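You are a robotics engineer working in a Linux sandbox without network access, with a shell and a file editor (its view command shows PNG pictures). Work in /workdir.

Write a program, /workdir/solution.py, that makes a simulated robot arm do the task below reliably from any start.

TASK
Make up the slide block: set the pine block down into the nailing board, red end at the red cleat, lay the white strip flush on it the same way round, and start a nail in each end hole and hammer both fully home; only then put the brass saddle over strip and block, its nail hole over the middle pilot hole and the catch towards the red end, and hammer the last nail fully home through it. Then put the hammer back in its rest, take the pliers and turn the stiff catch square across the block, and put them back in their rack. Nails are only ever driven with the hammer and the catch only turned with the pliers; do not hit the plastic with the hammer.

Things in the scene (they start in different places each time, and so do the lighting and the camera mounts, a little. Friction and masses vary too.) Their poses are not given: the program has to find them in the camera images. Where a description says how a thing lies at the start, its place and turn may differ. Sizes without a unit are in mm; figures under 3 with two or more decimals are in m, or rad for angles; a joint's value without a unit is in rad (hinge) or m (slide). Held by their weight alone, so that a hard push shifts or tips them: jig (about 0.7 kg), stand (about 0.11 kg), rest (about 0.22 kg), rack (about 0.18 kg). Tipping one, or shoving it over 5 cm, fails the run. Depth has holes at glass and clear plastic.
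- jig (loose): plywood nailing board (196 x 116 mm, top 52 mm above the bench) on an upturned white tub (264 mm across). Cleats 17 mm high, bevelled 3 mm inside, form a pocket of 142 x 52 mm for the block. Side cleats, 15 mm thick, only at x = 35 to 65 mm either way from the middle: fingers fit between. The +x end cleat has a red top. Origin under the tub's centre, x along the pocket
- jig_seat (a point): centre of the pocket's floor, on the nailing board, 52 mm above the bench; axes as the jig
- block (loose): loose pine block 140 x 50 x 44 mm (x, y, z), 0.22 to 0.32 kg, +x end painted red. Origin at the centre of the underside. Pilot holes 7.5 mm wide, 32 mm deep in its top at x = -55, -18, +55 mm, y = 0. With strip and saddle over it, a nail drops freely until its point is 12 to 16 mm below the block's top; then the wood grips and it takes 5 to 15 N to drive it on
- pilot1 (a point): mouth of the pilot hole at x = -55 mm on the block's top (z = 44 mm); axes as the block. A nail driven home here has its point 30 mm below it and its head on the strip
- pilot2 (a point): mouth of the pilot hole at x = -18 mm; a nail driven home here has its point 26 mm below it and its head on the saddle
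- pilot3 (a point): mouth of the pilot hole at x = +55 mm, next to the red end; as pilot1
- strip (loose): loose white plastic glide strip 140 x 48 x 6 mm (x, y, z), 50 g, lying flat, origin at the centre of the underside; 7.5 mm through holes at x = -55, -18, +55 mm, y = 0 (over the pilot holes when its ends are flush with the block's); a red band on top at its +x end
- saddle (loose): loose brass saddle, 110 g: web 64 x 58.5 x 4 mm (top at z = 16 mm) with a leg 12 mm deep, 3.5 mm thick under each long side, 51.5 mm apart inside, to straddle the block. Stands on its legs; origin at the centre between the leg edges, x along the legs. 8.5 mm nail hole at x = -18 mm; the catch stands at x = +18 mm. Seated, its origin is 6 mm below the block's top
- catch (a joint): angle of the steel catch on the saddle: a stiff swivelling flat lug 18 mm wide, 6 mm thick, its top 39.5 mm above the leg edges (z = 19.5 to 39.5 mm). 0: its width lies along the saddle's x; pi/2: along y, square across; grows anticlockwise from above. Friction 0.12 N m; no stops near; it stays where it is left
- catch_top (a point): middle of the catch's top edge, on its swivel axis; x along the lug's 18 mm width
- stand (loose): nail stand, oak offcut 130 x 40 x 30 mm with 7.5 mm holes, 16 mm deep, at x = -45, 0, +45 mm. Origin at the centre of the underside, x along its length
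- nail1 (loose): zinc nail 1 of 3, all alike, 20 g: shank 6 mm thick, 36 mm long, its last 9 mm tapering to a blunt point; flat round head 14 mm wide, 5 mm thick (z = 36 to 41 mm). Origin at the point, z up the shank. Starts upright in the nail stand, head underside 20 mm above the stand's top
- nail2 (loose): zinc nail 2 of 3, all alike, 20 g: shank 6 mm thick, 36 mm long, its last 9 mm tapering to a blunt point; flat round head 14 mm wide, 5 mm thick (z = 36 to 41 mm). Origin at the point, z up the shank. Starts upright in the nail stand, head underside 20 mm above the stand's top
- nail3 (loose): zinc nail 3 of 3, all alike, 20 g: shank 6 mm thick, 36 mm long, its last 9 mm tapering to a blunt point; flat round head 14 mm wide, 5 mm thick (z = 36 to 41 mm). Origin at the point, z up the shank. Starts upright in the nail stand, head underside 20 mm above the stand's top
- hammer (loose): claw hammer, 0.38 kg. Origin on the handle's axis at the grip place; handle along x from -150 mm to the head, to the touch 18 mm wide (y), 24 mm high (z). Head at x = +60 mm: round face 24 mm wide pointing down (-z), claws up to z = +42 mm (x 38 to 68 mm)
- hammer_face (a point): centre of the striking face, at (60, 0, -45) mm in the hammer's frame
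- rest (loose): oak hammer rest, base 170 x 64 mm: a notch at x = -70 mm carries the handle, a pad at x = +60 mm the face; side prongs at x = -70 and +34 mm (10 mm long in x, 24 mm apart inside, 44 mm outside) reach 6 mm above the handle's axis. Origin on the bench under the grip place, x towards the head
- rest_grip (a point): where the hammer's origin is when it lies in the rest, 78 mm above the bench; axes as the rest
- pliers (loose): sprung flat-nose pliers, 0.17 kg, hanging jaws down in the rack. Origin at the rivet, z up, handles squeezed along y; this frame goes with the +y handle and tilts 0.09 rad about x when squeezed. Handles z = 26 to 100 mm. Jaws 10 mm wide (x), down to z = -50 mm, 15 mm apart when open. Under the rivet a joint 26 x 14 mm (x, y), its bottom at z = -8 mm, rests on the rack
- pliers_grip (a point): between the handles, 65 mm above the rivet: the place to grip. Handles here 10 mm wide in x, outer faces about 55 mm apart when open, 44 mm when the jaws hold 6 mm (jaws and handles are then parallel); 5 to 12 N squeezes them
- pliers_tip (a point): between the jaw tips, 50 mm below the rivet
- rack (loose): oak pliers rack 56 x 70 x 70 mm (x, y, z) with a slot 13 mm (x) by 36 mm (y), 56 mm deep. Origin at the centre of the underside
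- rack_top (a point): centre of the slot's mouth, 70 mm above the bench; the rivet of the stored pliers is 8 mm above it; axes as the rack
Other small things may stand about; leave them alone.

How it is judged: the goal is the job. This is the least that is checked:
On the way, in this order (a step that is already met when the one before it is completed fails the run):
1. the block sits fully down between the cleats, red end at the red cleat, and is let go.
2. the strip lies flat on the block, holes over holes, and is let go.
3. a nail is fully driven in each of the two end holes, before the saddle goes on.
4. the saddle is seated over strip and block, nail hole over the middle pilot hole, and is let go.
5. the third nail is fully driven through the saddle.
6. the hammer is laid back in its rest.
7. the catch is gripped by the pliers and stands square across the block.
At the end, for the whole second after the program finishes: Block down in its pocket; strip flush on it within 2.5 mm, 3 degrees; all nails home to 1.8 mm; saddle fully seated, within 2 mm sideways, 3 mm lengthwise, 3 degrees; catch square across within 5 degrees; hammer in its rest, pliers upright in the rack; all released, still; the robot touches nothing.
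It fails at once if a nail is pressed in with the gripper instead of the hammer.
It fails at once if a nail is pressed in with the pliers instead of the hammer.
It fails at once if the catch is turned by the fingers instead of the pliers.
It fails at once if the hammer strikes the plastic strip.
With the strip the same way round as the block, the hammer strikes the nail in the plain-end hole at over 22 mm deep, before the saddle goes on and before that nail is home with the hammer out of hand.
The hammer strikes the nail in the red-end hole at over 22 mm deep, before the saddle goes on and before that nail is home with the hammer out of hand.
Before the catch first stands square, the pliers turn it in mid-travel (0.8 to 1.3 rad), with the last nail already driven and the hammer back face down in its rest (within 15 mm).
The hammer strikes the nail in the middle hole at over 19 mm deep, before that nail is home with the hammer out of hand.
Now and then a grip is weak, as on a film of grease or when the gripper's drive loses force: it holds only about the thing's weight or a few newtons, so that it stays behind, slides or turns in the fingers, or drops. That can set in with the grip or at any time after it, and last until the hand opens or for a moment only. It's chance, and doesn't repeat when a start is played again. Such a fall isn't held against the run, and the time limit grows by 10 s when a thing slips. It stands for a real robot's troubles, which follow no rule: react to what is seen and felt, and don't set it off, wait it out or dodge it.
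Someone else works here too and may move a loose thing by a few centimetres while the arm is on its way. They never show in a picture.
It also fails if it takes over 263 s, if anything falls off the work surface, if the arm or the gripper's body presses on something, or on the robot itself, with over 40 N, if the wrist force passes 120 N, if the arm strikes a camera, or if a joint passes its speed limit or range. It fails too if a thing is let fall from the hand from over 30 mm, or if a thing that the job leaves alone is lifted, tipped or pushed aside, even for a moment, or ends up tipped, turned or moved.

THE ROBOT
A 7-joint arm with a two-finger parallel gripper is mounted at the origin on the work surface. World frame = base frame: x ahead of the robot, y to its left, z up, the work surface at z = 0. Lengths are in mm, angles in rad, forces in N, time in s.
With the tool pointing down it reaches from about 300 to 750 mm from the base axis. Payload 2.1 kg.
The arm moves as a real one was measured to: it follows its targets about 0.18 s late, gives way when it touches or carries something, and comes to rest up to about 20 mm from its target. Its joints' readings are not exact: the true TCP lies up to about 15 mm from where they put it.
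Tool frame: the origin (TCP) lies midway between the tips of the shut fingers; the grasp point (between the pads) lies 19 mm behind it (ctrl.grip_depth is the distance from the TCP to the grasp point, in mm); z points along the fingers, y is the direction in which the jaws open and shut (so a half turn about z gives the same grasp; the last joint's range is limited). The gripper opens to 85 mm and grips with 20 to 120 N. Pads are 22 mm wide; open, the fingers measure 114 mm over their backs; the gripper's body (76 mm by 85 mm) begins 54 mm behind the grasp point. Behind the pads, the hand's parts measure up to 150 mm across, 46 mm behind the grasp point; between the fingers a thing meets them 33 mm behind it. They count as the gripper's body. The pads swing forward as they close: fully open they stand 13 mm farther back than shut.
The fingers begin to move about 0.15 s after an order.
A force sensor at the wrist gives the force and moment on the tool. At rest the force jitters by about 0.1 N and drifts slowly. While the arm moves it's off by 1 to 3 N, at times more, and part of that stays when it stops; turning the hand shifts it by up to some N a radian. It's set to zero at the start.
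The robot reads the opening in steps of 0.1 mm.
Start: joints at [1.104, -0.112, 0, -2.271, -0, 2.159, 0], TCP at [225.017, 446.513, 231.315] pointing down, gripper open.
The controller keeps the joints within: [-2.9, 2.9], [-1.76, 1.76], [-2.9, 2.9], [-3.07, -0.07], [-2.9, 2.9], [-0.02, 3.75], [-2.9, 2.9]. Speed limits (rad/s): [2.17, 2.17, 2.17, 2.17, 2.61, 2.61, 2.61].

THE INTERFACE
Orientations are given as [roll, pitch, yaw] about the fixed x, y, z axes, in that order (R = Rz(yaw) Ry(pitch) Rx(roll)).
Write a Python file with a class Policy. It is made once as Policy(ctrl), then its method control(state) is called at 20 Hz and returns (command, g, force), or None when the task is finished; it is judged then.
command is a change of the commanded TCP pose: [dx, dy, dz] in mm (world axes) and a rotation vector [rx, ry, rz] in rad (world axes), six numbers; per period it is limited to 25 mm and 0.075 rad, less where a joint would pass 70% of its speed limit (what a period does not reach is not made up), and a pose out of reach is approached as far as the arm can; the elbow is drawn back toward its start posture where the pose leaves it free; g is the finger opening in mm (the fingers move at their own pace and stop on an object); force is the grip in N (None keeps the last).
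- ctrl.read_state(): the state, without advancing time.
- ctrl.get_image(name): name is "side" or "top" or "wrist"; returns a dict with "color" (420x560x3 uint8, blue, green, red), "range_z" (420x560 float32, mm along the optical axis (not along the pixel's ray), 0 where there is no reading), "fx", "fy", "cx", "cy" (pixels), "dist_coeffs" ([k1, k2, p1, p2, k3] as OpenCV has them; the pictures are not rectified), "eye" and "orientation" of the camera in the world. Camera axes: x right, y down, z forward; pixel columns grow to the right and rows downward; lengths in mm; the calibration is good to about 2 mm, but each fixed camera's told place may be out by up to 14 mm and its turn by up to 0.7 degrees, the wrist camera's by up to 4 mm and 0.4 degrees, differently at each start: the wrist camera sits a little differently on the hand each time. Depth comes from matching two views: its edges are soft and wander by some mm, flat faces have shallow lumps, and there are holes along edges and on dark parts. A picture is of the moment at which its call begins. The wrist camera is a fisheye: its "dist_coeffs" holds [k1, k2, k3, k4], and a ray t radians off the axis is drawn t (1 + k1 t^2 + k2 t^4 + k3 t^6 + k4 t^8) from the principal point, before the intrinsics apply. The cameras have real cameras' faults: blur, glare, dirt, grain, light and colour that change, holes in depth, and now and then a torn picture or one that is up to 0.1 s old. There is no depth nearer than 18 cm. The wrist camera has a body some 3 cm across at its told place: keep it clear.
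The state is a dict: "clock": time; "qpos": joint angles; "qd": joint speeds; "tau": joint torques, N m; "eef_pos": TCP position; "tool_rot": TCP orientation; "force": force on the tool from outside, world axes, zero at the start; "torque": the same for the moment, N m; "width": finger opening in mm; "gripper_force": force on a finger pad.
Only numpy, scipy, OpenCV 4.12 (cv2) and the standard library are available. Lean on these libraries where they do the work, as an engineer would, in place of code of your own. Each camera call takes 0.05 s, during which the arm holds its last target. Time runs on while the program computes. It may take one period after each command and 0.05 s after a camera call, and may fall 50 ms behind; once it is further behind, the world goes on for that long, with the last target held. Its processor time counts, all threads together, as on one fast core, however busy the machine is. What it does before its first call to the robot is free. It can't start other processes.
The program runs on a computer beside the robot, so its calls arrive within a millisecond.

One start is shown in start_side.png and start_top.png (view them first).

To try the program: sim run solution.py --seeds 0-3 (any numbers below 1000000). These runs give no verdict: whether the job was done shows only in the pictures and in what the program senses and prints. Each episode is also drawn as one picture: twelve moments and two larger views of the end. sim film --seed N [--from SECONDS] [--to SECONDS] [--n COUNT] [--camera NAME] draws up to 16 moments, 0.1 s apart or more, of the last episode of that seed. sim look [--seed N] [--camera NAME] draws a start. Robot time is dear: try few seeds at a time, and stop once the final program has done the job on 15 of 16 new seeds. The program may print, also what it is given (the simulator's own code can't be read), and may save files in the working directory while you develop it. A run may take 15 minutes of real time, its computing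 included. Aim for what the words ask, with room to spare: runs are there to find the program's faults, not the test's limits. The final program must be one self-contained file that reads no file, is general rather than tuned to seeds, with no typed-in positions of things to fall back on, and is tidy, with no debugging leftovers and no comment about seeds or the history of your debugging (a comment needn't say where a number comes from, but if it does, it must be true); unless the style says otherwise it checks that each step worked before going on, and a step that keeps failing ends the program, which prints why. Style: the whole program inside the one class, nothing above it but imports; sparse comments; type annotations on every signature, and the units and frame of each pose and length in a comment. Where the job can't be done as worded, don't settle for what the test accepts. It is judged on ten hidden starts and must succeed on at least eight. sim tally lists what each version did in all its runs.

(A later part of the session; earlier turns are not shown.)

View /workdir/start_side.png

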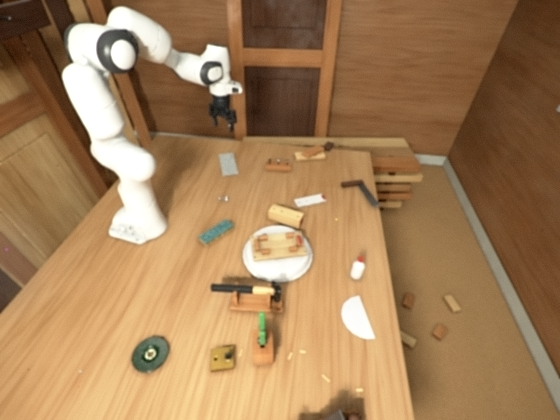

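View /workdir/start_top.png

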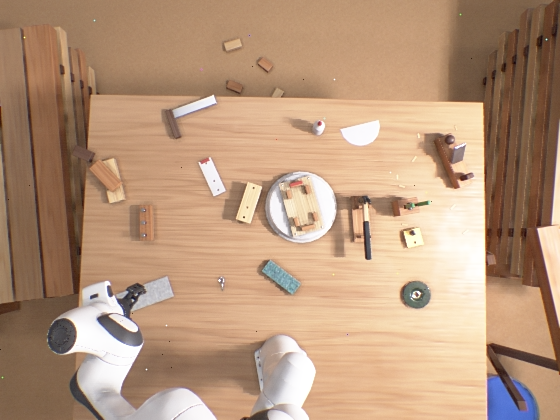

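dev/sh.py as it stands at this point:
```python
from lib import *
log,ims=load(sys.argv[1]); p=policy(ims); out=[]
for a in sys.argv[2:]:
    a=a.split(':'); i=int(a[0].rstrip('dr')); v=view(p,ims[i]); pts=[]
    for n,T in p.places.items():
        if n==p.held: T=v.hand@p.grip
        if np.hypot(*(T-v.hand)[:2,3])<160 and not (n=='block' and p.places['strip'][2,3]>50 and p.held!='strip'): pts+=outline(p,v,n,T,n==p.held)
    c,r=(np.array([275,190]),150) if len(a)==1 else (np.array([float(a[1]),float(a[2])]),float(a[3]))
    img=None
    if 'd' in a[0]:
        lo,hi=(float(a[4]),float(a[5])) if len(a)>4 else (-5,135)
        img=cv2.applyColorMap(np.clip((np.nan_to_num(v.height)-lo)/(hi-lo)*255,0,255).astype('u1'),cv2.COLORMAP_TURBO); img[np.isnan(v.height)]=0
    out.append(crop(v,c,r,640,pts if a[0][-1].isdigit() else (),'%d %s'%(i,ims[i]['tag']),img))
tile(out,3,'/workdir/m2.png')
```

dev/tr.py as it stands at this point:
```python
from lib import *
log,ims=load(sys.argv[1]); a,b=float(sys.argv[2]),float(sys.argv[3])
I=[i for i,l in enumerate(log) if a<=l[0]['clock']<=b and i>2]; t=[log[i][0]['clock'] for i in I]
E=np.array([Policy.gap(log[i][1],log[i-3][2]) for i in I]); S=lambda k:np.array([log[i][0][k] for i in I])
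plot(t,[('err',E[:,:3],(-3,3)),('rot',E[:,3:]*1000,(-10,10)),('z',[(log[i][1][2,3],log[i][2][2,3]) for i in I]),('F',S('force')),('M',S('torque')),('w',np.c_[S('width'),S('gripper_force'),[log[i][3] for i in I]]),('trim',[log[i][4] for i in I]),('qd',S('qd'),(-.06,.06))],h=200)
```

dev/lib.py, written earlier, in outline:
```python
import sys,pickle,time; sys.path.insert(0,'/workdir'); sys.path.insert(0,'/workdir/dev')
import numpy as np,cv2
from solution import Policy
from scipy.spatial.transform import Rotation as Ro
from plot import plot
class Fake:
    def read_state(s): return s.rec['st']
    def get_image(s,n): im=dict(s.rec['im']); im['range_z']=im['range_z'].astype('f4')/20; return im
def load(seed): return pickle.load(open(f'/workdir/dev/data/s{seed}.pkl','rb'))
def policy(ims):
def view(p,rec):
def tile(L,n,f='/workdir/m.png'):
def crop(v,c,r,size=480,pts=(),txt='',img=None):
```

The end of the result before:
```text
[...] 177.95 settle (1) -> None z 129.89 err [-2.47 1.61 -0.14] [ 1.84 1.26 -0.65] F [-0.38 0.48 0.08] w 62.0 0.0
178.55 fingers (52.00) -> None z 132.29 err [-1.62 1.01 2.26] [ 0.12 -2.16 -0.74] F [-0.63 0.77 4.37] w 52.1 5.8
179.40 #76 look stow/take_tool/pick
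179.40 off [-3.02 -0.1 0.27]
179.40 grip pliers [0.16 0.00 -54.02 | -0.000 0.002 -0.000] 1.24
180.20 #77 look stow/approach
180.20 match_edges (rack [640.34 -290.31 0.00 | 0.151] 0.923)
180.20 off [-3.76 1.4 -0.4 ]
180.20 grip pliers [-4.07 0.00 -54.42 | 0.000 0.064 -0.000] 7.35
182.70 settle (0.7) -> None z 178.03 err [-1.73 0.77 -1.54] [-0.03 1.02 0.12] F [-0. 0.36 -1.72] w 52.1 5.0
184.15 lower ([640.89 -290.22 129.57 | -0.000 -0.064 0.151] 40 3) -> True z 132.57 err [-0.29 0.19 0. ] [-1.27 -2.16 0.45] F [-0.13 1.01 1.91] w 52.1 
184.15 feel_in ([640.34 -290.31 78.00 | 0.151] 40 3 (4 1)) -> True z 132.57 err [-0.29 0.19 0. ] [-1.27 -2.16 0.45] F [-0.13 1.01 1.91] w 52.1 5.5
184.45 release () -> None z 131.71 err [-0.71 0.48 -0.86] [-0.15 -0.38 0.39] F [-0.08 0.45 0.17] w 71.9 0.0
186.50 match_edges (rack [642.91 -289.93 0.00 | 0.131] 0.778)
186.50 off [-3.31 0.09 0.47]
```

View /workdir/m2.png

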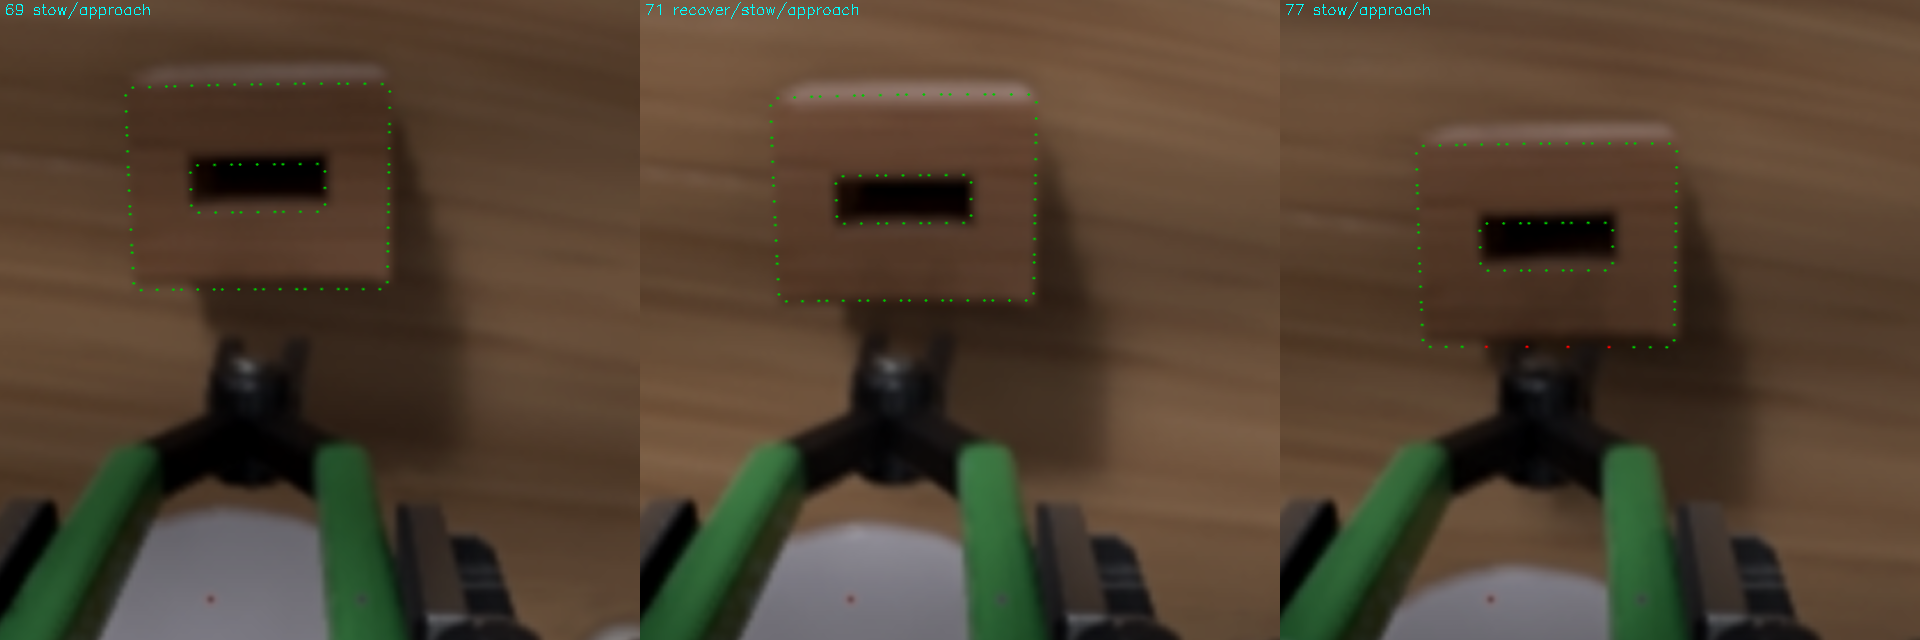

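```bash
cd /workdir && python3 dev/sh.py 12 73:275:170:80 75:275:170:80 75r:275:170:80; python3 dev/tr.py 12 150 180; python3 - <<'E'
import sys,glob; sys.path.insert(0,'dev')
from lib import *
log,ims=load(12)
for l in log:
    if min(abs(l[0]['clock']-t) for t in(20,60,100,142,169.5))<.026: print(round(l[0]['clock']),np.array(l[0]['qpos']),l[4]/Policy.FRICTION)
E
for s in 12 21 31 37 7 9; do grep "settle ([01]" dev/data/s$s.txt | sed 's/.*err \[//; s/\].*//' | awk '{e=sqrt($1*$1+$2*$2); printf "%.1f ",e} END{print ""}'; done
```

View /workdir/m2.png

View /workdir/m.png

```text
20 [ 0.07  0.55 -0.05 -1.63  0.03  2.22  0.22] [-0.9   0.25 -0.44  0.12  0.23 -0.65 -0.02]
60 [-0.25 -0.03 -0.03 -2.42 -0.01  2.43 -0.36] [-0.48  0.09 -0.38  0.27 -0.45 -0.55  0.14]
100 [ 0.44  0.73  0.05 -1.54 -0.06  2.3   0.52] [-0.54  0.27 -0.2   0.08  0.21 -0.58  0.07]
142 [-0.05  0.45  0.08 -1.5  -0.01  2.03 -0.5 ] [-1.01  0.74 -0.95  1.   -0.31 -0.54 -0.49]
170 [-0.42  0.6  -0.   -1.53 -0.01  2.15 -0.53] [-1.    1.   -0.78  1.   -0.16 -1.   -0.41]
0.4 0.8 0.7 0.7 0.6 0.3 0.5 0.3 0.7 0.4 0.3 1.0 0.6 0.4 0.3 0.4 0.4 0.7 0.8 0.6 2.6 2.1 1.2 2.2 1.8 3.0 2.9 1.9 
0.5 0.6 0.5 0.9 0.6 0.8 0.2 0.8 0.0 0.3 0.6 1.0 0.2 0.6 0.1 0.1 0.3 0.1 0.3 0.4 0.1 0.3 0.8 0.2 
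0.2 0.3 0.4 0.3 0.4 0.2 0.6 0.4 0.2 0.9 0.5 0.3 0.7 0.2 0.1 0.3 0.3 0.2 0.0 0.5 0.4 0.5 0.6 0.9 0.6 
0.7 0.8 0.5 0.5 0.3 0.3 0.6 0.2 0.3 0.3 0.1 0.4 0.6 0.2 0.3 0.3 0.3 0.7 0.4 0.4 0.4 0.9 0.2 
0.9 0.2 0.5 0.3 0.6 0.3 0.8 0.7 0.5 0.5 0.8 1.1 0.6 0.5 0.3 0.7 0.5 0.4 0.1 0.6 0.3 0.2 0.7 0.6 
0.8 0.2 0.9 0.7 0.6 0.2 0.8 0.1 0.8 0.3 0.5 0.3 0.4 0.3 0.4 0.1 0.7 0.4 0.4 3.1 2.5 2.3 3.0
```

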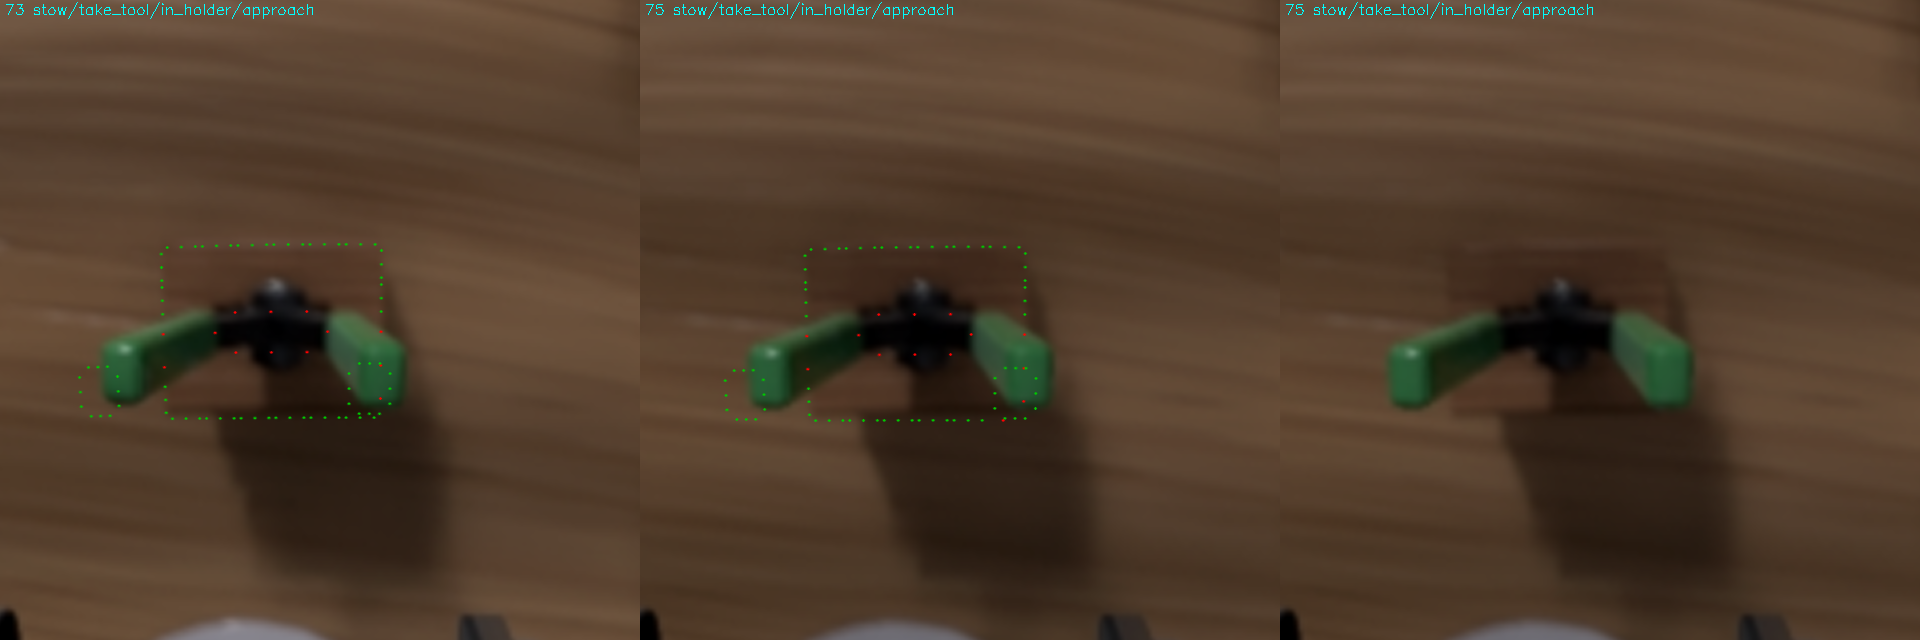

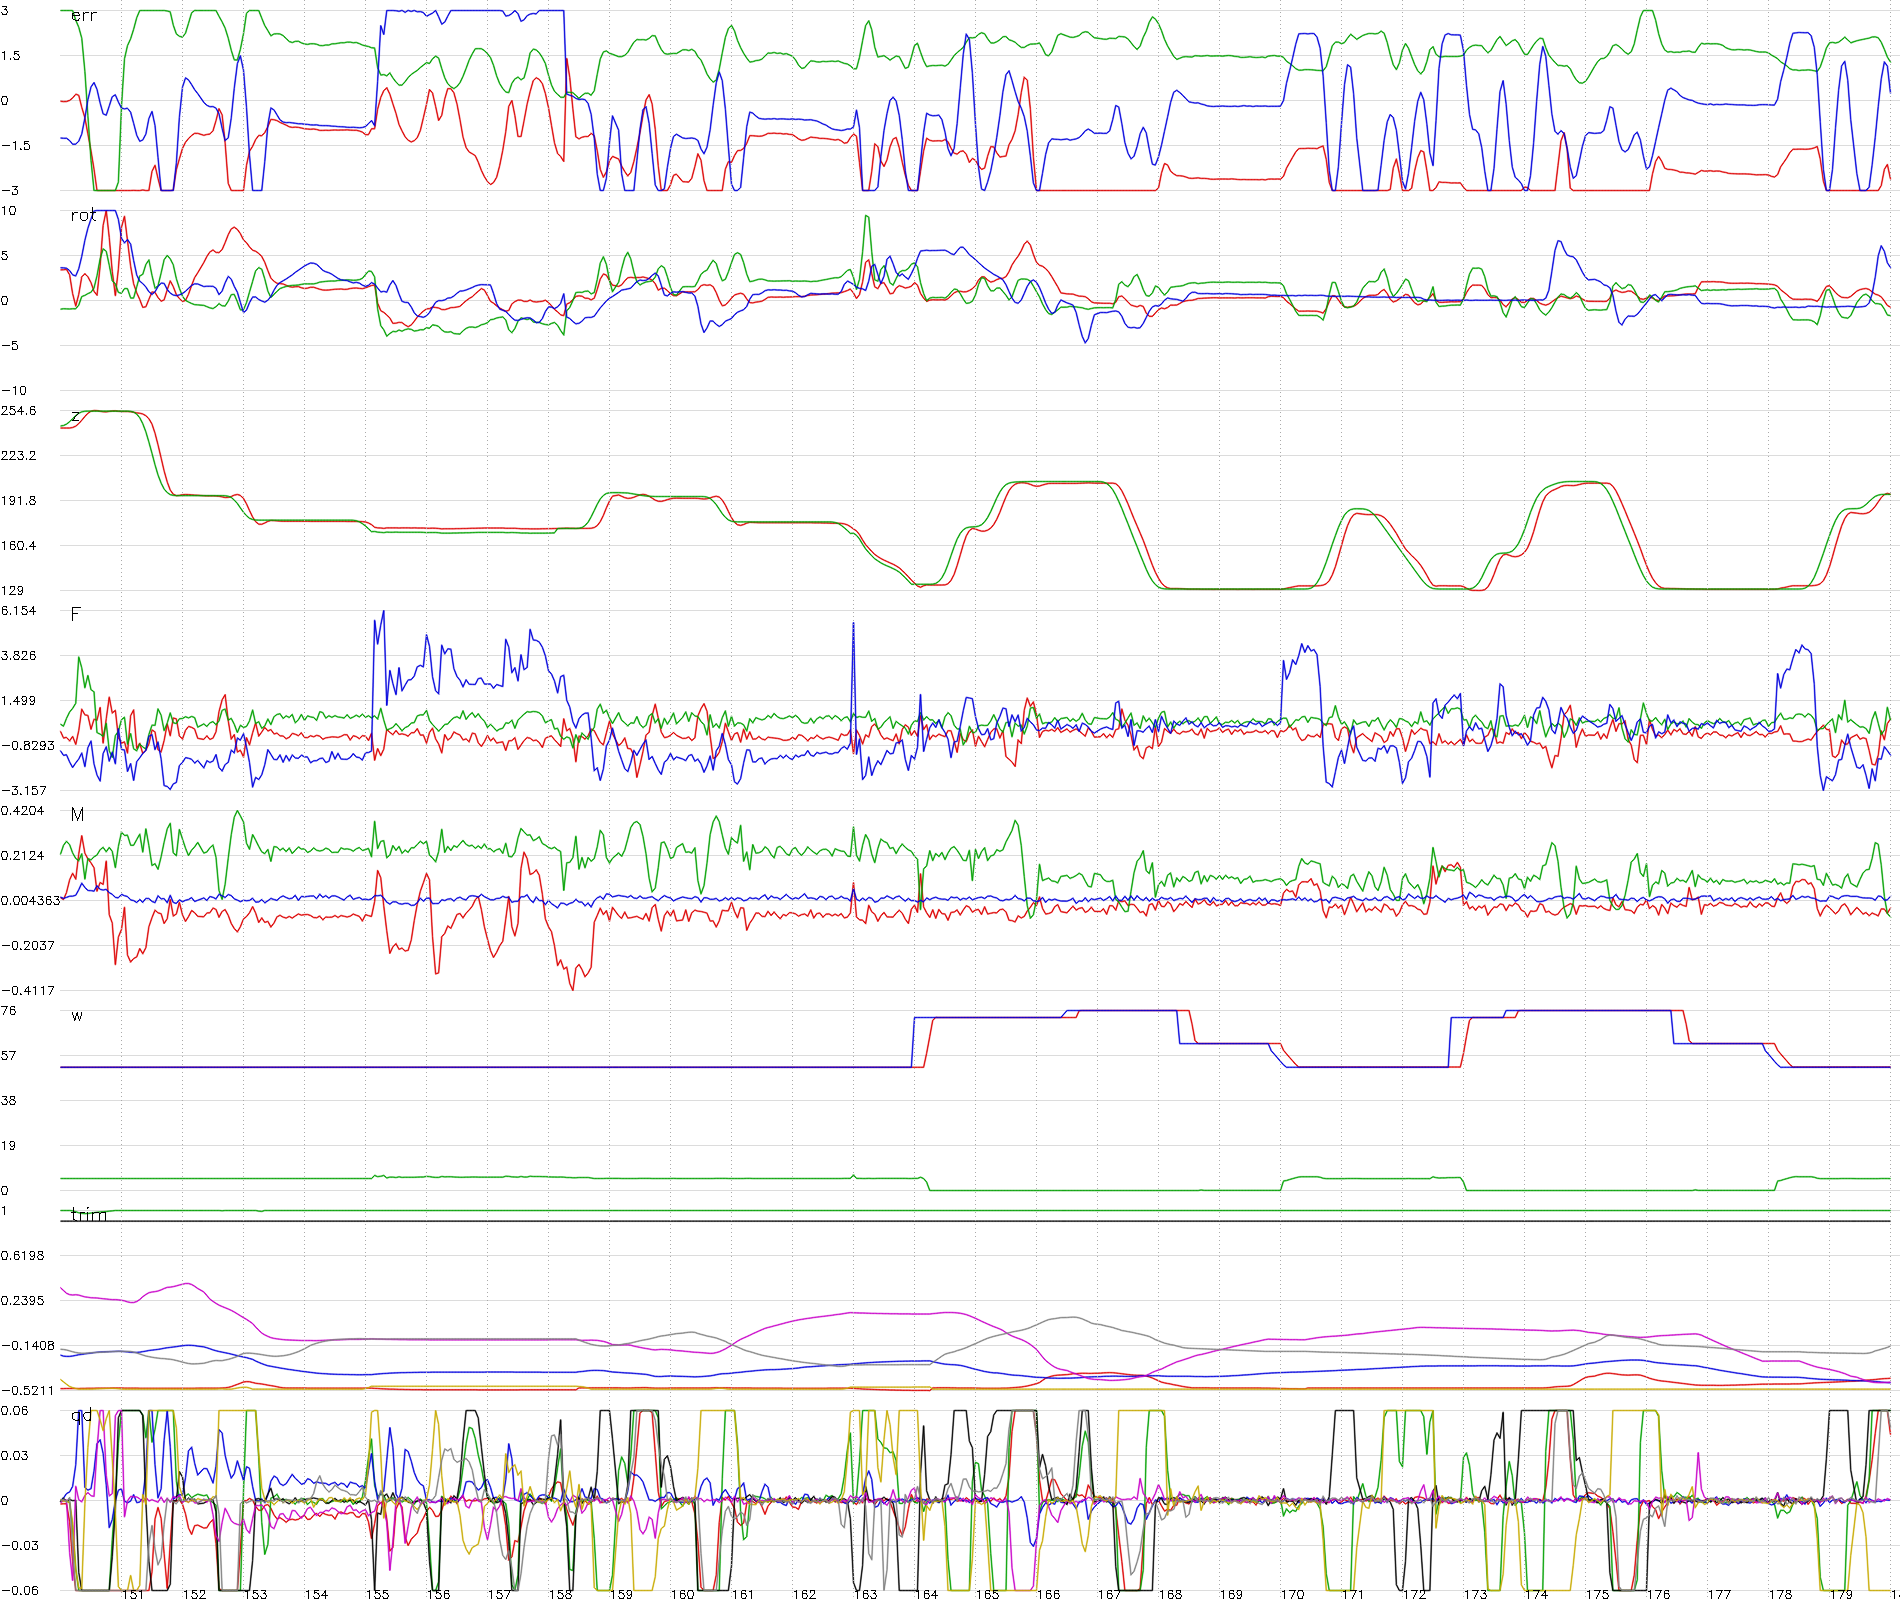

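```bash
cd /workdir && wc -l solution.py && sed -n 1,420p solution.py
```

```bash
cd /workdir && sed -n 420,860p solution.py
```

```bash
cd /workdir && sed -n 860,1400p solution.py
```

```text
1309 solution.py
from collections import deque
from collections.abc import Callable, Generator, Sequence
from types import SimpleNamespace
from typing import Any

import cv2
import numpy as np
from numpy import ndarray
from scipy.ndimage import gaussian_filter1d
from scipy.optimize import least_squares
from scipy.spatial import KDTree
from scipy.spatial.transform import Rotation


class Policy:
    # Lengths are in mm, angles in rad, forces in N, times in s, unless a comment says otherwise.
    # A pose is a 4x4 matrix. "World" is the base frame after calibration. The "hand" frame is the
    # tool frame turned half round its x axis, so that its z points up when the fingers point down.
    DT = 0.05
    # Modified Denavit-Hartenberg rows of the arm: a (mm), d (mm), alpha (quarter turns).
    LINKS = ((0, 333, 0), (0, 0, -1), (0, 316, 1), (82.5, 0, 1), (-82.5, 384, -1), (0, 0, 1), (88, 0, 1))
    HAND = np.array([[1, 0, 0, 0], [0, -1, 0, 0], [0, 0, -1, 280.4], [0, 0, 0, 1]])  # mm, in the last link's frame
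    FRICTION = np.array([0.5, 1.0, 0.5, 0.91, 0.74, 0.51, 0.45])  # N m per joint
    OFFSETS = np.array([0, 3.4, 2.0, -10.8, 10.0, -17.7, -14.5]) / 1e3  # rad, measured errors of the joint readings
    # Camera stations of the survey: x, y, z (mm, world) and the hand's yaw.
    STATIONS = ((520, 290, 370, -0.5), (570, 0, 380, 0.6), (540, -320, 410, -0.3))
    # Boxes round the gripper's body, the wrist and the camera (mm, hand frame).
    BODY = np.reshape([-38, 38, -43, 43, 73, 175, -55, 55, -55, 55, 175, 300, -87, -38, 1, 35, 124, 175], (3, 3, 2))
    # Grips: x and z of the pad tips in the thing's frame, width there, extra opening (all mm), force (N),
    # and the straight lift that frees the thing (mm).
    GRIPS = {"block": (0, 16, 50, 13, 80, 25), "strip": (0, 1.2, 48, 12, 40, 15), "nail": (0, 30, 14, 14, 25, 26),
             "saddle": (0, 2, 58.5, 10, 60, 20), "hammer": (14, -17, 18, 12, 120, 28),
             "pliers": (0, 56, 55, 21, 40, 56)}
    PLIERS_AJAR = 52.0  # mm of opening that hold the pliers with their jaws still apart
    WIND_UP = 0.045  # rad that the hand leads the catch by: give in the grips and the saddle's play
    HOLDERS = {"hammer": "rest", "pliers": "rack"}
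    HOLES = (-55, 55, -18)  # mm along the block's x, in the order of nailing

    def __init__(self, ctrl: Any) -> None:
        cv2.setNumThreads(1)
        self.ctrl = ctrl
        self.models = self.build_models()
        # Joint offsets (rad), camera mount error (mm, rad, camera frame), depth scale error.
        self.calib = np.r_[self.OFFSETS, np.zeros(7)]
        self.lens = None
        self.places: dict[str, ndarray] = {}  # last known pose of each thing (mm, world)
        self.clutter = np.zeros((0, 3))  # points of other things (mm, world)
        self.astray: set[str] = set()  # things that may have fallen or tilted
        self.held: str | None = None
        self.hold_width, self.least_force = 0.0, 0.0  # opening (mm) and pad force (N) that a sound grip keeps
        self.free_width = 85.0  # opening that lets the held thing go (mm)
        self.pad_forces: deque = deque(maxlen=3)
        self.grip, self.first_grip = np.eye(4), np.eye(4)  # held thing's pose, now and as picked (mm, hand frame)
        self.vacant: list[ndarray] = []  # where block and strip lay (mm, world)
        self.opening, self.squeeze = 85.0, 40.0
        self.forces: deque = deque(maxlen=5)
        self.trail: deque = deque(maxlen=3)  # latest hand poses (mm, world)
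        self.sense(ctrl.read_state())
        self.command = self.reading  # commanded hand pose (mm, uncalibrated base frame)
        self.jump(self.hand)
        self.trim, self.elbow, self.load, self.touching = np.zeros(7), np.zeros(7), 0.0, False
        self.attempt, self.job = 0, self.run()

    def control(self, state: dict) -> tuple[ndarray, float, float] | None:
        self.sense(state)
        try:
            next(self.job)
        except StopIteration:
            return None
        except RuntimeError as why:
            print(f"Stopped: {why}")
            return None
        if (now := self.ctrl.read_state())["clock"] > self.state["clock"] + 0.01:
            self.sense(now)
        return self.servo(), self.opening, self.squeeze

    # ---------------------------------------------------------------- geometry

    @staticmethod
    def pose(x: float = 0, y: float = 0, z: float = 0, yaw: float = 0) -> ndarray:
        c, s = np.cos(yaw), np.sin(yaw)
        return np.array([[c, -s, 0, x], [s, c, 0, y], [0, 0, 1, z], [0, 0, 0, 1.0]])

    @staticmethod
    def twist(v: Sequence[float]) -> ndarray:
        # Pose from a shift (mm) and a rotation vector (rad).
        T = np.eye(4)
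        T[:3, :3], T[:3, 3] = cv2.Rodrigues(np.array(v[3:6], float))[0], v[:3]
        return T

    @staticmethod
    def gap(A: ndarray, B: ndarray) -> ndarray:
        # Shift (mm) and rotation vector (rad) from pose B to pose A, in the axes both are given in.
        return np.r_[A[:3, 3] - B[:3, 3], Rotation.from_matrix(A[:3, :3] @ B[:3, :3].T).as_rotvec()]

    def nudge(self, T: ndarray, step: ndarray) -> ndarray:
        # The inverse of gap: pose T moved by a shift (mm) and a rotation vector (rad).
        moved = self.twist(step) @ T
        moved[:3, 3] = T[:3, 3] + step[:3]
        return moved

    @staticmethod
    def apply(T: ndarray, points: Any) -> ndarray:
        return np.asarray(points, float) @ T[:3, :3].T + T[:3, 3]

    @staticmethod
    def yaw(T: ndarray) -> float:
        return float(np.arctan2(T[1, 0], T[0, 0]))

    @staticmethod
    def wrap(angle: float, period: float = 2 * np.pi) -> float:
        return (angle + period / 2) % period - period / 2

    def apart(self, A: ndarray, B: ndarray) -> float:
        # Largest level distance (mm) between two poses over 55 mm either way along x.
        ends = ((-55, 0, 0), (55, 0, 0))
        return float(np.hypot(*(self.apply(A, ends) - self.apply(B, ends))[:, :2].T).max())

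    def frames(self, q: ndarray) -> ndarray:
        # Poses of the seven links and the hand (mm, base frame).
        T, chain = np.eye(4), []
        for (a, d, k), c, s in zip(self.LINKS, np.cos(q), np.sin(q)):
            m = 1 - abs(k)
            T = T @ np.array([[c, -s, 0, a], [s * m, c * m, -k, -d * k], [s * k, c * k, m, d * m], [0, 0, 0, 1]])
            chain.append(T)
        return np.array(chain + [T @ self.HAND])

    def camera(self, q: ndarray, calib: ndarray) -> ndarray:
        # Pose of the wrist camera (mm, world).
        return self.frames(q + calib[:7])[-1] @ self.mount @ self.twist(calib[7:13])

    @staticmethod
    def pad_retreat(width: float) -> float:
        # How far the pad tips stand behind the TCP (mm) at this opening (mm).
        return 57.15 * (0.9948 - np.sqrt(1 - (width / 114.3 - 0.102) ** 2))

    # ---------------------------------------------------------------- models

    def build_models(self) -> dict[str, SimpleNamespace]:
        # Boxes are x0, x1, y0, y1, z0, z1 (x1 < x0: slot); discs are x, radius (negative: hole), z, wall height.
        # Marks are points that look darker than their mirror images. All in mm, in the thing's frame.
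        cleats = [(x - 15, x + 15, y - 7, y + 7, 52, 69) for x in (-50, 50) for y in (-34, 34)]
        cleats += [(x - 7, x + 7, -23, 23, 52, 69) for x in (-79, 79)]
        prongs = [(x - 5, x + 5, y - 5, y + 5, 14, 84) for x in (-70, 34) for y in (-17, 17)]
        boss = [(18 + 6 * np.cos(a), 6 * np.sin(a), 19) for a in np.arange(8) * np.pi / 4]
        return {
            "jig": self.model([(-98, 98, -58, 58, 40, 52)] + cleats, marks=[(80, y, 69) for y in (-12, 0, 12)]),
            "block": self.model([(-70, 70, -25, 25, 0, 44)], [(x, -3.75, 44, 0) for x in self.HOLES], [(-18, 0, 44)]),
            "strip": self.model([(-70, 70, -24, 24, 0, 6)], [(x, -3.75, 6, 6) for x in self.HOLES],
                                [(64, y, 6) for y in (-10, 0, 10)]),
            "saddle": self.model([(-32, 32, -29.25, 29.25, 12, 16)], [(-18, -4.25, 16, 4)], boss,
                                 [(11, 25, -6, 6, 16, 39.5)]),
            "stand": self.model([(-65, 65, -20, 20, 0, 30)]),
            "nail": self.model([], [(0, 7, 41, 5)], extras=[(-6, 6, -6, 6, 36, 40)]),
            "hammer": self.model([(-150, -16, -10, 10, 2.5, 8.5)],
                                 extras=[(-16, 48, -8, 8, -11, 11), (40, 72, -12, 12, -45, 42)]),
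            "rest": self.model([(-90, 80, -32, 32, 0, 14)] + prongs, extras=[(42, 78, -18, 18, 14, 33)]),
            "stowed": self.model([(-90, 80, -32, 32, 0, 14), (-150, 38, -9, 9, 84, 89)] + prongs),
            "rack": self.model([(-28, 28, -35, 35, 0, 70)], slots=[(6.5, -6.5, -18, 18, 70, 70)]),
            "pliers": self.model([(-5, 5, y - 4, y + 4, 26, 100) for y in (-27, 27)],
                                 extras=[(-13, 13, -7, 7, -8, 9), (-4, 4, -20, 20, 9, 26), (-4, 4, -12, 12, -50, -9)]),
        }

    def model(self, boxes: Sequence, discs: Sequence = (), marks: Sequence = (),
              extras: Sequence = (), slots: Sequence = ()) -> SimpleNamespace:
        # Top outlines cut into pieces of five points, with outward normals. Extras only hide other things.
        pieces = []
        for x0, x1, y0, y1, z0, z1 in [*boxes, *slots]:
            corners = np.array([(x0, y0, z1), (x1, y0, z1), (x1, y1, z1), (x0, y1, z1)], float)
            for a, b in zip(corners, np.roll(corners, -1, 0)):
                length = np.linalg.norm(b - a)
                along = (b - a) / length
                for s in np.linspace(2, length - 2, 5 * max(1, round(length / 12))).reshape(-1, 5):
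                    pieces.append((a + np.outer(s, along), [np.cross(along, (0, 0, 1))] * 5, z1 - z0, x1 < x0))
        for x, radius, z, wall in discs:
            for angles in np.linspace(0, 2 * np.pi, 40, endpoint=False).reshape(-1, 5):
                out = np.c_[np.cos(angles), np.sin(angles), np.zeros(5)]
                pieces.append(((x, 0, z) + abs(radius) * out, np.sign(radius) * out, wall, radius < 0))
        lines, normals, walls, holes = map(np.array, zip(*pieces))
        solids = np.array([*boxes, *extras], float).reshape(-1, 3, 2)
        peaks = np.array([(x, y, z[1]) for xs, ys, z in solids for x in np.linspace(*xs, int(np.ptp(xs) / 10) + 2)
                          for y in np.linspace(*ys, int(np.ptp(ys) / 10) + 2)])
        return SimpleNamespace(lines=lines, normals=normals, walls=walls, holes=holes, solids=solids, peaks=peaks,
                               marks=np.array(marks, float))

    def shape(self, name: str) -> SimpleNamespace:
        return self.models[name.rstrip("123")]

    def finger_solids(self, width: float) -> ndarray:
        # Boxes round the fingers and their links (mm, hand frame).
        half, back = width / 2, self.pad_retreat(width)
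        left = [(-12.5, 12.5, half, half + 12, back - 1.5, back + 40),
                (-20, 20, half + 2, half + 22, back + 34, back + 62), (-20, 20, half + 10, half + 33, back + 44, 110),
                (-20, 20, 0, half + 33, 75, 110)]
        return np.array(left + [(a, b, -d, -c, e, f) for a, b, c, d, e, f in left]).reshape(-1, 3, 2)

    # ---------------------------------------------------------------- pictures

    def look(self) -> SimpleNamespace:
        state, image = self.ctrl.read_state(), self.ctrl.get_image("wrist")
        if self.lens is None:
            self.learn_lens(state, image)
        depth = cv2.medianBlur(image["range_z"], 3)
        depth[(depth <= 0) | ~self.usable] = np.nan
        view = SimpleNamespace(q=np.array(state["qpos"]), width=state["width"], depth=depth,
                               color=cv2.GaussianBlur(image["color"].astype("f4"), (0, 0), 0.6))
        return self.aim(view, self.camera(view.q, self.calib))

    def learn_lens(self, state: dict, image: dict) -> None:
        K = np.array([[image["fx"], 0, image["cx"]], [0, image["fy"], image["cy"]], [0, 0, 1]])
        self.lens = K, np.array(image["dist_coeffs"], float)
        rows, columns = image["range_z"].shape
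        pixels = np.dstack(np.meshgrid(np.arange(columns), np.arange(rows))).astype(float)
        self.rays = np.dstack([cv2.fisheye.undistortPoints(pixels, *self.lens), np.ones((rows, columns))]).astype("f4")
        self.usable = np.linalg.norm(pixels - K[:2, 2], axis=2) < 1.1 * K[0, 0]
        told = self.twist(np.r_[image["eye"], Rotation.from_euler("xyz", image["orientation"]).as_rotvec()])
        self.mount = np.linalg.inv(self.frames(state["qpos"])[-1]) @ told  # mm, hand frame

    def aim(self, view: SimpleNamespace, cam: ndarray) -> SimpleNamespace:
        # Gives a view its camera and hand poses, and each pixel its height (mm, world).
        view.cam, view.hand = cam, cam @ np.linalg.inv(self.mount @ self.twist(self.calib[7:13]))
        view.height = view.depth * (self.rays @ (cam[2, :3] * (1 + self.calib[13])).astype("f4")) + float(cam[2, 3])
        return view

    def cloud(self, view: SimpleNamespace, step: int) -> ndarray:
        # Depth points (mm, camera frame).
        points = (self.rays[::step, ::step] * view.depth[::step, ::step, None]).reshape(-1, 3).astype(float)
        return points[np.isfinite(points[:, 2])]

    def project(self, view: SimpleNamespace, points: ndarray) -> ndarray:
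        # Pixels of points (mm, world).
        p = (points.reshape(1, -1, 3) - view.cam[:3, 3]) @ view.cam[:3, :3]
        pixels = cv2.fisheye.distortPoints(p[..., :2] / np.maximum(p[..., 2:], 1), *self.lens)
        return pixels.reshape(*points.shape[:-1], 2)

    @staticmethod
    def sample(image: ndarray, pixels: ndarray) -> ndarray:
        at = pixels.reshape(len(pixels), -1, 2).astype("f4")
        values = cv2.remap(image, at, None, cv2.INTER_LINEAR, borderMode=cv2.BORDER_REPLICATE)
        return values.reshape(*pixels.shape[:-1], -1)

    def height_at(self, view: SimpleNamespace, T: ndarray, radius: float) -> float:
        # Median height (mm, world) seen within a radius (mm) of a pose; NaN without depth.
        ring = [(r * np.cos(a), r * np.sin(a), 0) for r in (0.5 * radius, radius) for a in np.arange(12) * np.pi / 6]
        heights = self.sample(view.height, np.rint(self.project(view, self.apply(T, ring))))
        heights = heights[np.isfinite(heights)]
        return float(np.median(heights)) if len(heights) > 5 else np.nan

    def hidden(self, view: SimpleNamespace, points: ndarray, frame: ndarray, solids: ndarray) -> ndarray:
        # Which points (mm, world) lie behind boxes (mm, in the given frame).
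        back = np.linalg.inv(frame)
        eye = self.apply(back, view.cam[:3, 3])
        t = (solids - eye[:, None]) / (self.apply(back, points) - eye + 1e-9)[:, None, :, None]
        enter, leave = t.min(3).max(2), t.max(3).min(2)
        return ((enter < leave) & (enter < 0.995) & (leave > 0)).any(1)

    def match_depth(self, view: SimpleNamespace, name: str, guess: ndarray, reach: float,
                    turn: float) -> tuple[ndarray, float]:
        # Level pose (mm, world) within reach (mm) and turn (rad) of the guess at which the model's top faces
        # end where the depth picture's do, and a score up to 1.
        model, cell = self.models[name], 2.0
        rim, out = model.lines[~model.holes, 2], model.normals[~model.holes, 2]
        probes, sign = np.r_[rim - 3 * out, rim + 3 * out], np.repeat([0.5, -0.5], len(rim)).astype("f4") / len(rim)
        least = 0.25 if reach < 250 else 0.7  # share of the outline that has to be in sight
        half = int((reach + np.hypot(*probes[:, :2].T).max()) / cell) + 8
        size, origin = 2 * half + 1, guess[:2, 3] - half * cell
        levels, level = np.unique(probes[:, 2], return_inverse=True)
        votes = []
        for z in levels + guess[2, 3]:
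            grid = np.array([[cell, 0, origin[0]], [0, cell, origin[1]], [0, 0, z]])
            grid[:, 2] -= view.cam[:3, 3]
            u, v = cv2.fisheye.initUndistortRectifyMap(*self.lens, np.eye(3), np.linalg.inv(view.cam[:3, :3].T @ grid),
                                                       (size, size), cv2.CV_32F)
            above = cv2.remap(view.height, u, v, cv2.INTER_NEAREST, borderValue=np.nan) - float(z)
            votes.append(cv2.GaussianBlur((abs(above) < 3).astype("f4") - (above <= -3), (0, 0), 0.8))
        votes = np.array(votes)
        steps = np.arange(-int(reach / 4), int(reach / 4) + 1) * 2 + half
        spots = np.dstack(np.meshgrid(steps, steps)).reshape(-1, 2)
        if reach > 100:
            spots = spots[cv2.dilate(votes.max(0), np.ones((9, 9), "u1"))[spots[:, 1], spots[:, 0]] > 0.5]
            if not len(spots):
                return guess, 0.0
        yaws = self.yaw(guess) + np.arange(-int(turn / 0.07), int(turn / 0.07) + 1) * 0.07
        for _ in range(2):
            scores = np.empty((len(yaws), len(spots)))
            for row, yaw in zip(scores, yaws):
                at = np.rint(self.apply(self.pose(yaw=yaw), probes) / cell).astype(int)
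                row[:] = votes.take((spots @ (1, size))[:, None] + (level * size + at[:, 1]) * size + at[:, 0]) @ sign
            i, j = np.unravel_index(scores.argmax(), scores.shape)
            at = np.rint(self.apply(self.pose(yaw=yaws[i]), probes) / cell).astype(int) + spots[j] @ np.eye(2, 3, dtype=int)
            evidence = abs(votes[level, at[:, 1], at[:, 0]]) @ abs(sign)
            weight = np.maximum(scores - 0.97 * scores[i, j], 0) + 1e-12
            spot, yaw = weight.sum(0) @ spots / weight.sum(), weight.sum(1) @ yaws / weight.sum()
            spots = spots[j] + np.dstack(np.meshgrid(range(-3, 4), range(-3, 4))).reshape(-1, 2)
            yaws = yaws[i] + np.linspace(-0.08, 0.08, 17)
        return self.pose(*(origin + spot * cell), guess[2, 3], yaw), float(scores.max() / max(evidence, least))

    def visible(self, view: SimpleNamespace, name: str, T: ndarray, in_hand: bool) -> ndarray:
        # Which outline pieces of a model at pose T (mm, world) the camera can see.
        model = self.models[name]
        covers = [(view.hand, self.finger_solids(view.width + (4 if in_hand else -3))), (T, model.solids + (0.5, -0.5))]
        if not in_hand:
            covers += [(P, self.shape(other).solids + (-0.5, 0.5))
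                       for other, P in self.places.items()
                       if other.rstrip("123") != name and other != self.held and self.apart(P, T) < 250]
            if self.held:
                covers.append((view.hand @ self.grip, self.shape(self.held).solids + (-3, 3)))
        points = self.apply(T, model.lines[:, ::2]).reshape(-1, 3)
        blocked = np.any([self.hidden(view, points, *cover) for cover in covers], axis=0)
        blocked |= (abs(self.project(view, points) - (280, 210)) > (240, 200)).any(1)
        return ~blocked.reshape(-1, 3).any(1)

    def match_edges(self, view: SimpleNamespace, name: str, guess: ndarray, spread: Sequence[float],
                    in_hand: bool = False) -> tuple[ndarray, float]:
        # Pose (mm, world) that lays the model's outline on the colour edges, and the share of it that fits.
        # spread is the guess's uncertainty (mm, rad, thing's frame). A seventh unknown takes up the bloom of
        # bright faces (pixels).
        model, T = self.models[name], guess
        seen = self.visible(view, name, T, in_hand)
        if seen.sum() < 4:
            return guess, 0.0
        lines, normals, rows = model.lines[seen], model.normals[seen], np.arange(seen.sum())
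        dark = model.holes[seen] & (not in_hand or name == "block")
        spread, total = np.r_[np.maximum(spread, 1e-6), 0.5], np.zeros(7)
        offsets, nudges = np.arange(-10, 10.1, 0.5), np.repeat([0.1, 1e-3], 3)
        for stage in range(3):
            at = self.project(view, self.apply(T, lines))
            along = self.project(view, self.apply(T, lines + 0.1 * np.cross((0, 0, 1), normals))) - at
            across = along[..., ::-1] * (-1, 1) / np.linalg.norm(along, axis=2, keepdims=True)
            moved = [self.apply(T @ self.twist(d), lines[:, 2]) for d in np.diag(nudges)]
            moved.append(self.apply(T, lines[:, 2] - np.outer(model.walls[seen], (0, 0, 1))))
            shift = ((self.project(view, np.array(moved)) - at[:, 2]) * across[:, 2]).sum(2).T
            J, wall = shift[:, :6] / nudges, np.maximum(shift[:, 6], 1e-3)
            profile = self.sample(view.color, at[:, :, None] + across[:, :, None] * offsets[:, None]).mean(1)
            slope = 2 * gaussian_filter1d(profile, 1.6, axis=1, order=1, mode="nearest")
            strength = np.linalg.norm(slope, axis=2) * ~(dark[:, None] & (slope.sum(2) > 0))
            faint = 0.02 * np.linalg.norm(profile.mean((0, 1))) + 1
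            expected = np.zeros(len(rows))
            if stage == 0:
                grid = np.zeros((11 ** 3, 6))
                loosest = np.argsort(-spread[:6] * np.linalg.norm(J, axis=0))[:3]
                grid[:, loosest] = np.stack(np.meshgrid(*[np.linspace(-2, 2, 11)] * 3), -1).reshape(-1, 3)
                index = np.clip(np.rint(2 * (grid * spread[:6]) @ J.T).astype(int) + 20, 0, 40)
                gain = (strength / (strength + 2 * faint))[rows, index].mean(1) - 0.004 * (grid ** 2).sum(1)
                expected = J @ (grid[gain.argmax()] * spread[:6])
            peaks = strength[:, 1:-1] * (strength[:, 1:-1] >= np.maximum(strength[:, :-2], strength[:, 2:]))
            k = 1 + (peaks * np.exp(-0.5 * ((offsets[1:-1] - expected[:, None]) / 1.5) ** 2)).argmax(1)
            a, b, c = (strength[rows, k + i] for i in (-1, 0, 1))
            found = offsets[k] + 0.25 * np.clip((c - a) / np.maximum(2 * b - a - c, 1e-6), -1, 1)
            J = np.c_[J, -np.tanh(slope[rows, k].sum(1) / (3 * faint))]
            sigma = np.sqrt(0.25 ** 2 + (0.5 * faint / (b + 1e-3)) ** 2 + (0.5 * np.minimum(wall, 12 / wall)) ** 2)
            miss, total[6] = found - expected - J[:, 6] * total[6], 0
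            for _ in range(4):
                weight = (abs(miss) < 3) / (sigma ** 2 + (0.8 * miss) ** 2)
                step = np.linalg.solve(J.T * weight @ J + np.diag(spread ** -2),
                                       J.T @ (weight * found) - total / spread ** 2)
                miss = found - J @ step
            total += step
            T = T @ self.twist(step)
        return T, float(((abs(miss) < 0.8 + np.minimum(sigma, 1)) & (b > 0.7 * faint)).mean())

    def points_near(self, view: SimpleNamespace, T: ndarray, pixels: int) -> ndarray:
        # Depth points within some pixels of a pose (mm, in that pose's frame).
        u, v = np.rint(self.project(view, T[None, :3, 3])[0]).astype(int)
        window = np.s_[max(v - pixels, 0):max(v + pixels, 0), max(u - pixels, 0):max(u + pixels, 0)]
        points = (self.rays[window] * view.depth[window][..., None]).reshape(-1, 3) * (1 + self.calib[13])
        return self.apply(np.linalg.inv(T) @ view.cam, points[np.isfinite(points[:, 2])])

    def catch_angle(self, views: Sequence[SimpleNamespace]) -> float:
        # Angle of the catch on the saddle, between -pi/4 and 3 pi/4.
        points = np.vstack([self.points_near(view, self.places["saddle"] @ self.pose(18, 0, 29.5), 28)
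                            for view in views])
        points = points[(abs(points[:, 2] - 4) < 9) & (np.hypot(*points[:, :2].T) < 13)]
        if len(points) < 60:
            raise RuntimeError("the catch is not to be seen")
        angles, costs = np.radians(np.arange(-45, 135)), []
        for angle in angles:
            outside = (abs(self.apply(self.pose(yaw=-angle), points)) - (9, 3, 10)).max(1)
            costs.append(np.log1p(outside ** 2).mean())
        return float(angles[np.argmin(costs)])

    def pliers_offset(self, view: SimpleNamespace, T: ndarray) -> ndarray:
        # How far the pliers' joint is from where the pose T (mm, world) has it (mm, pliers' frame); NaN if unseen.
        points = self.points_near(view, T, 70)
        points = points[(abs(points) < (45, 6, 38)).all(1)]
        if len(points) < 60:
            return np.full(3, np.nan)
        return np.median(points[points[:, 2] > np.percentile(points[:, 2], 90) - 13], axis=0) - (-2.2, 0, 8.7)

    def contrast(self, view: SimpleNamespace, name: str, T: ndarray) -> float:
        # Positive if the thing lies this way round (mm, world), negative if the other way.
        mark, mirror = (self.sample(view.color, self.project(view, self.apply(P, self.models[name].marks)))[:, 1].mean()
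                        for P in (T, T @ self.pose(yaw=np.pi)))
        return float((mirror - mark) / (mirror + mark + 1))

    def find(self, view: SimpleNamespace, name: str, guess: ndarray, reach: float,
             turn: float) -> tuple[ndarray, float]:
        T, score = self.match_depth(view, name, guess, reach, turn)
        if score < 0.5:
            return guess, 0.0
        if turn > 1 and (self.contrast(view, name, T) if len(self.models[name].marks) else T[0, 0]) < 0:
            T = T @ self.pose(yaw=np.pi)
        fine, fit = self.match_edges(view, name, T, (1.5, 1.5, 0, 0, 0, 0.02))
        return (fine, score) if fit > 0.4 else (T, 0.9 * score)

    # ---------------------------------------------------------------- calibration

    def bench_plane(self, view: SimpleNamespace) -> ndarray:
        # The bench's normal and the camera's height above it (mm, camera frame).
        points = self.cloud(view, 5)
        above = self.apply(view.cam, points)[:, 2]
        for band in (30, 12, 5, 2.5, 1.5):
            on = points[abs(above) < band]
            if len(on) < 400:
                raise RuntimeError("the bench is not in sight")
            plane = np.linalg.lstsq(on, np.ones(len(on)), rcond=None)[0]
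            above = (points @ plane - 1) / np.linalg.norm(plane)
        return np.r_[-plane, 1] / np.linalg.norm(plane)

    def level_look(self) -> SimpleNamespace:
```

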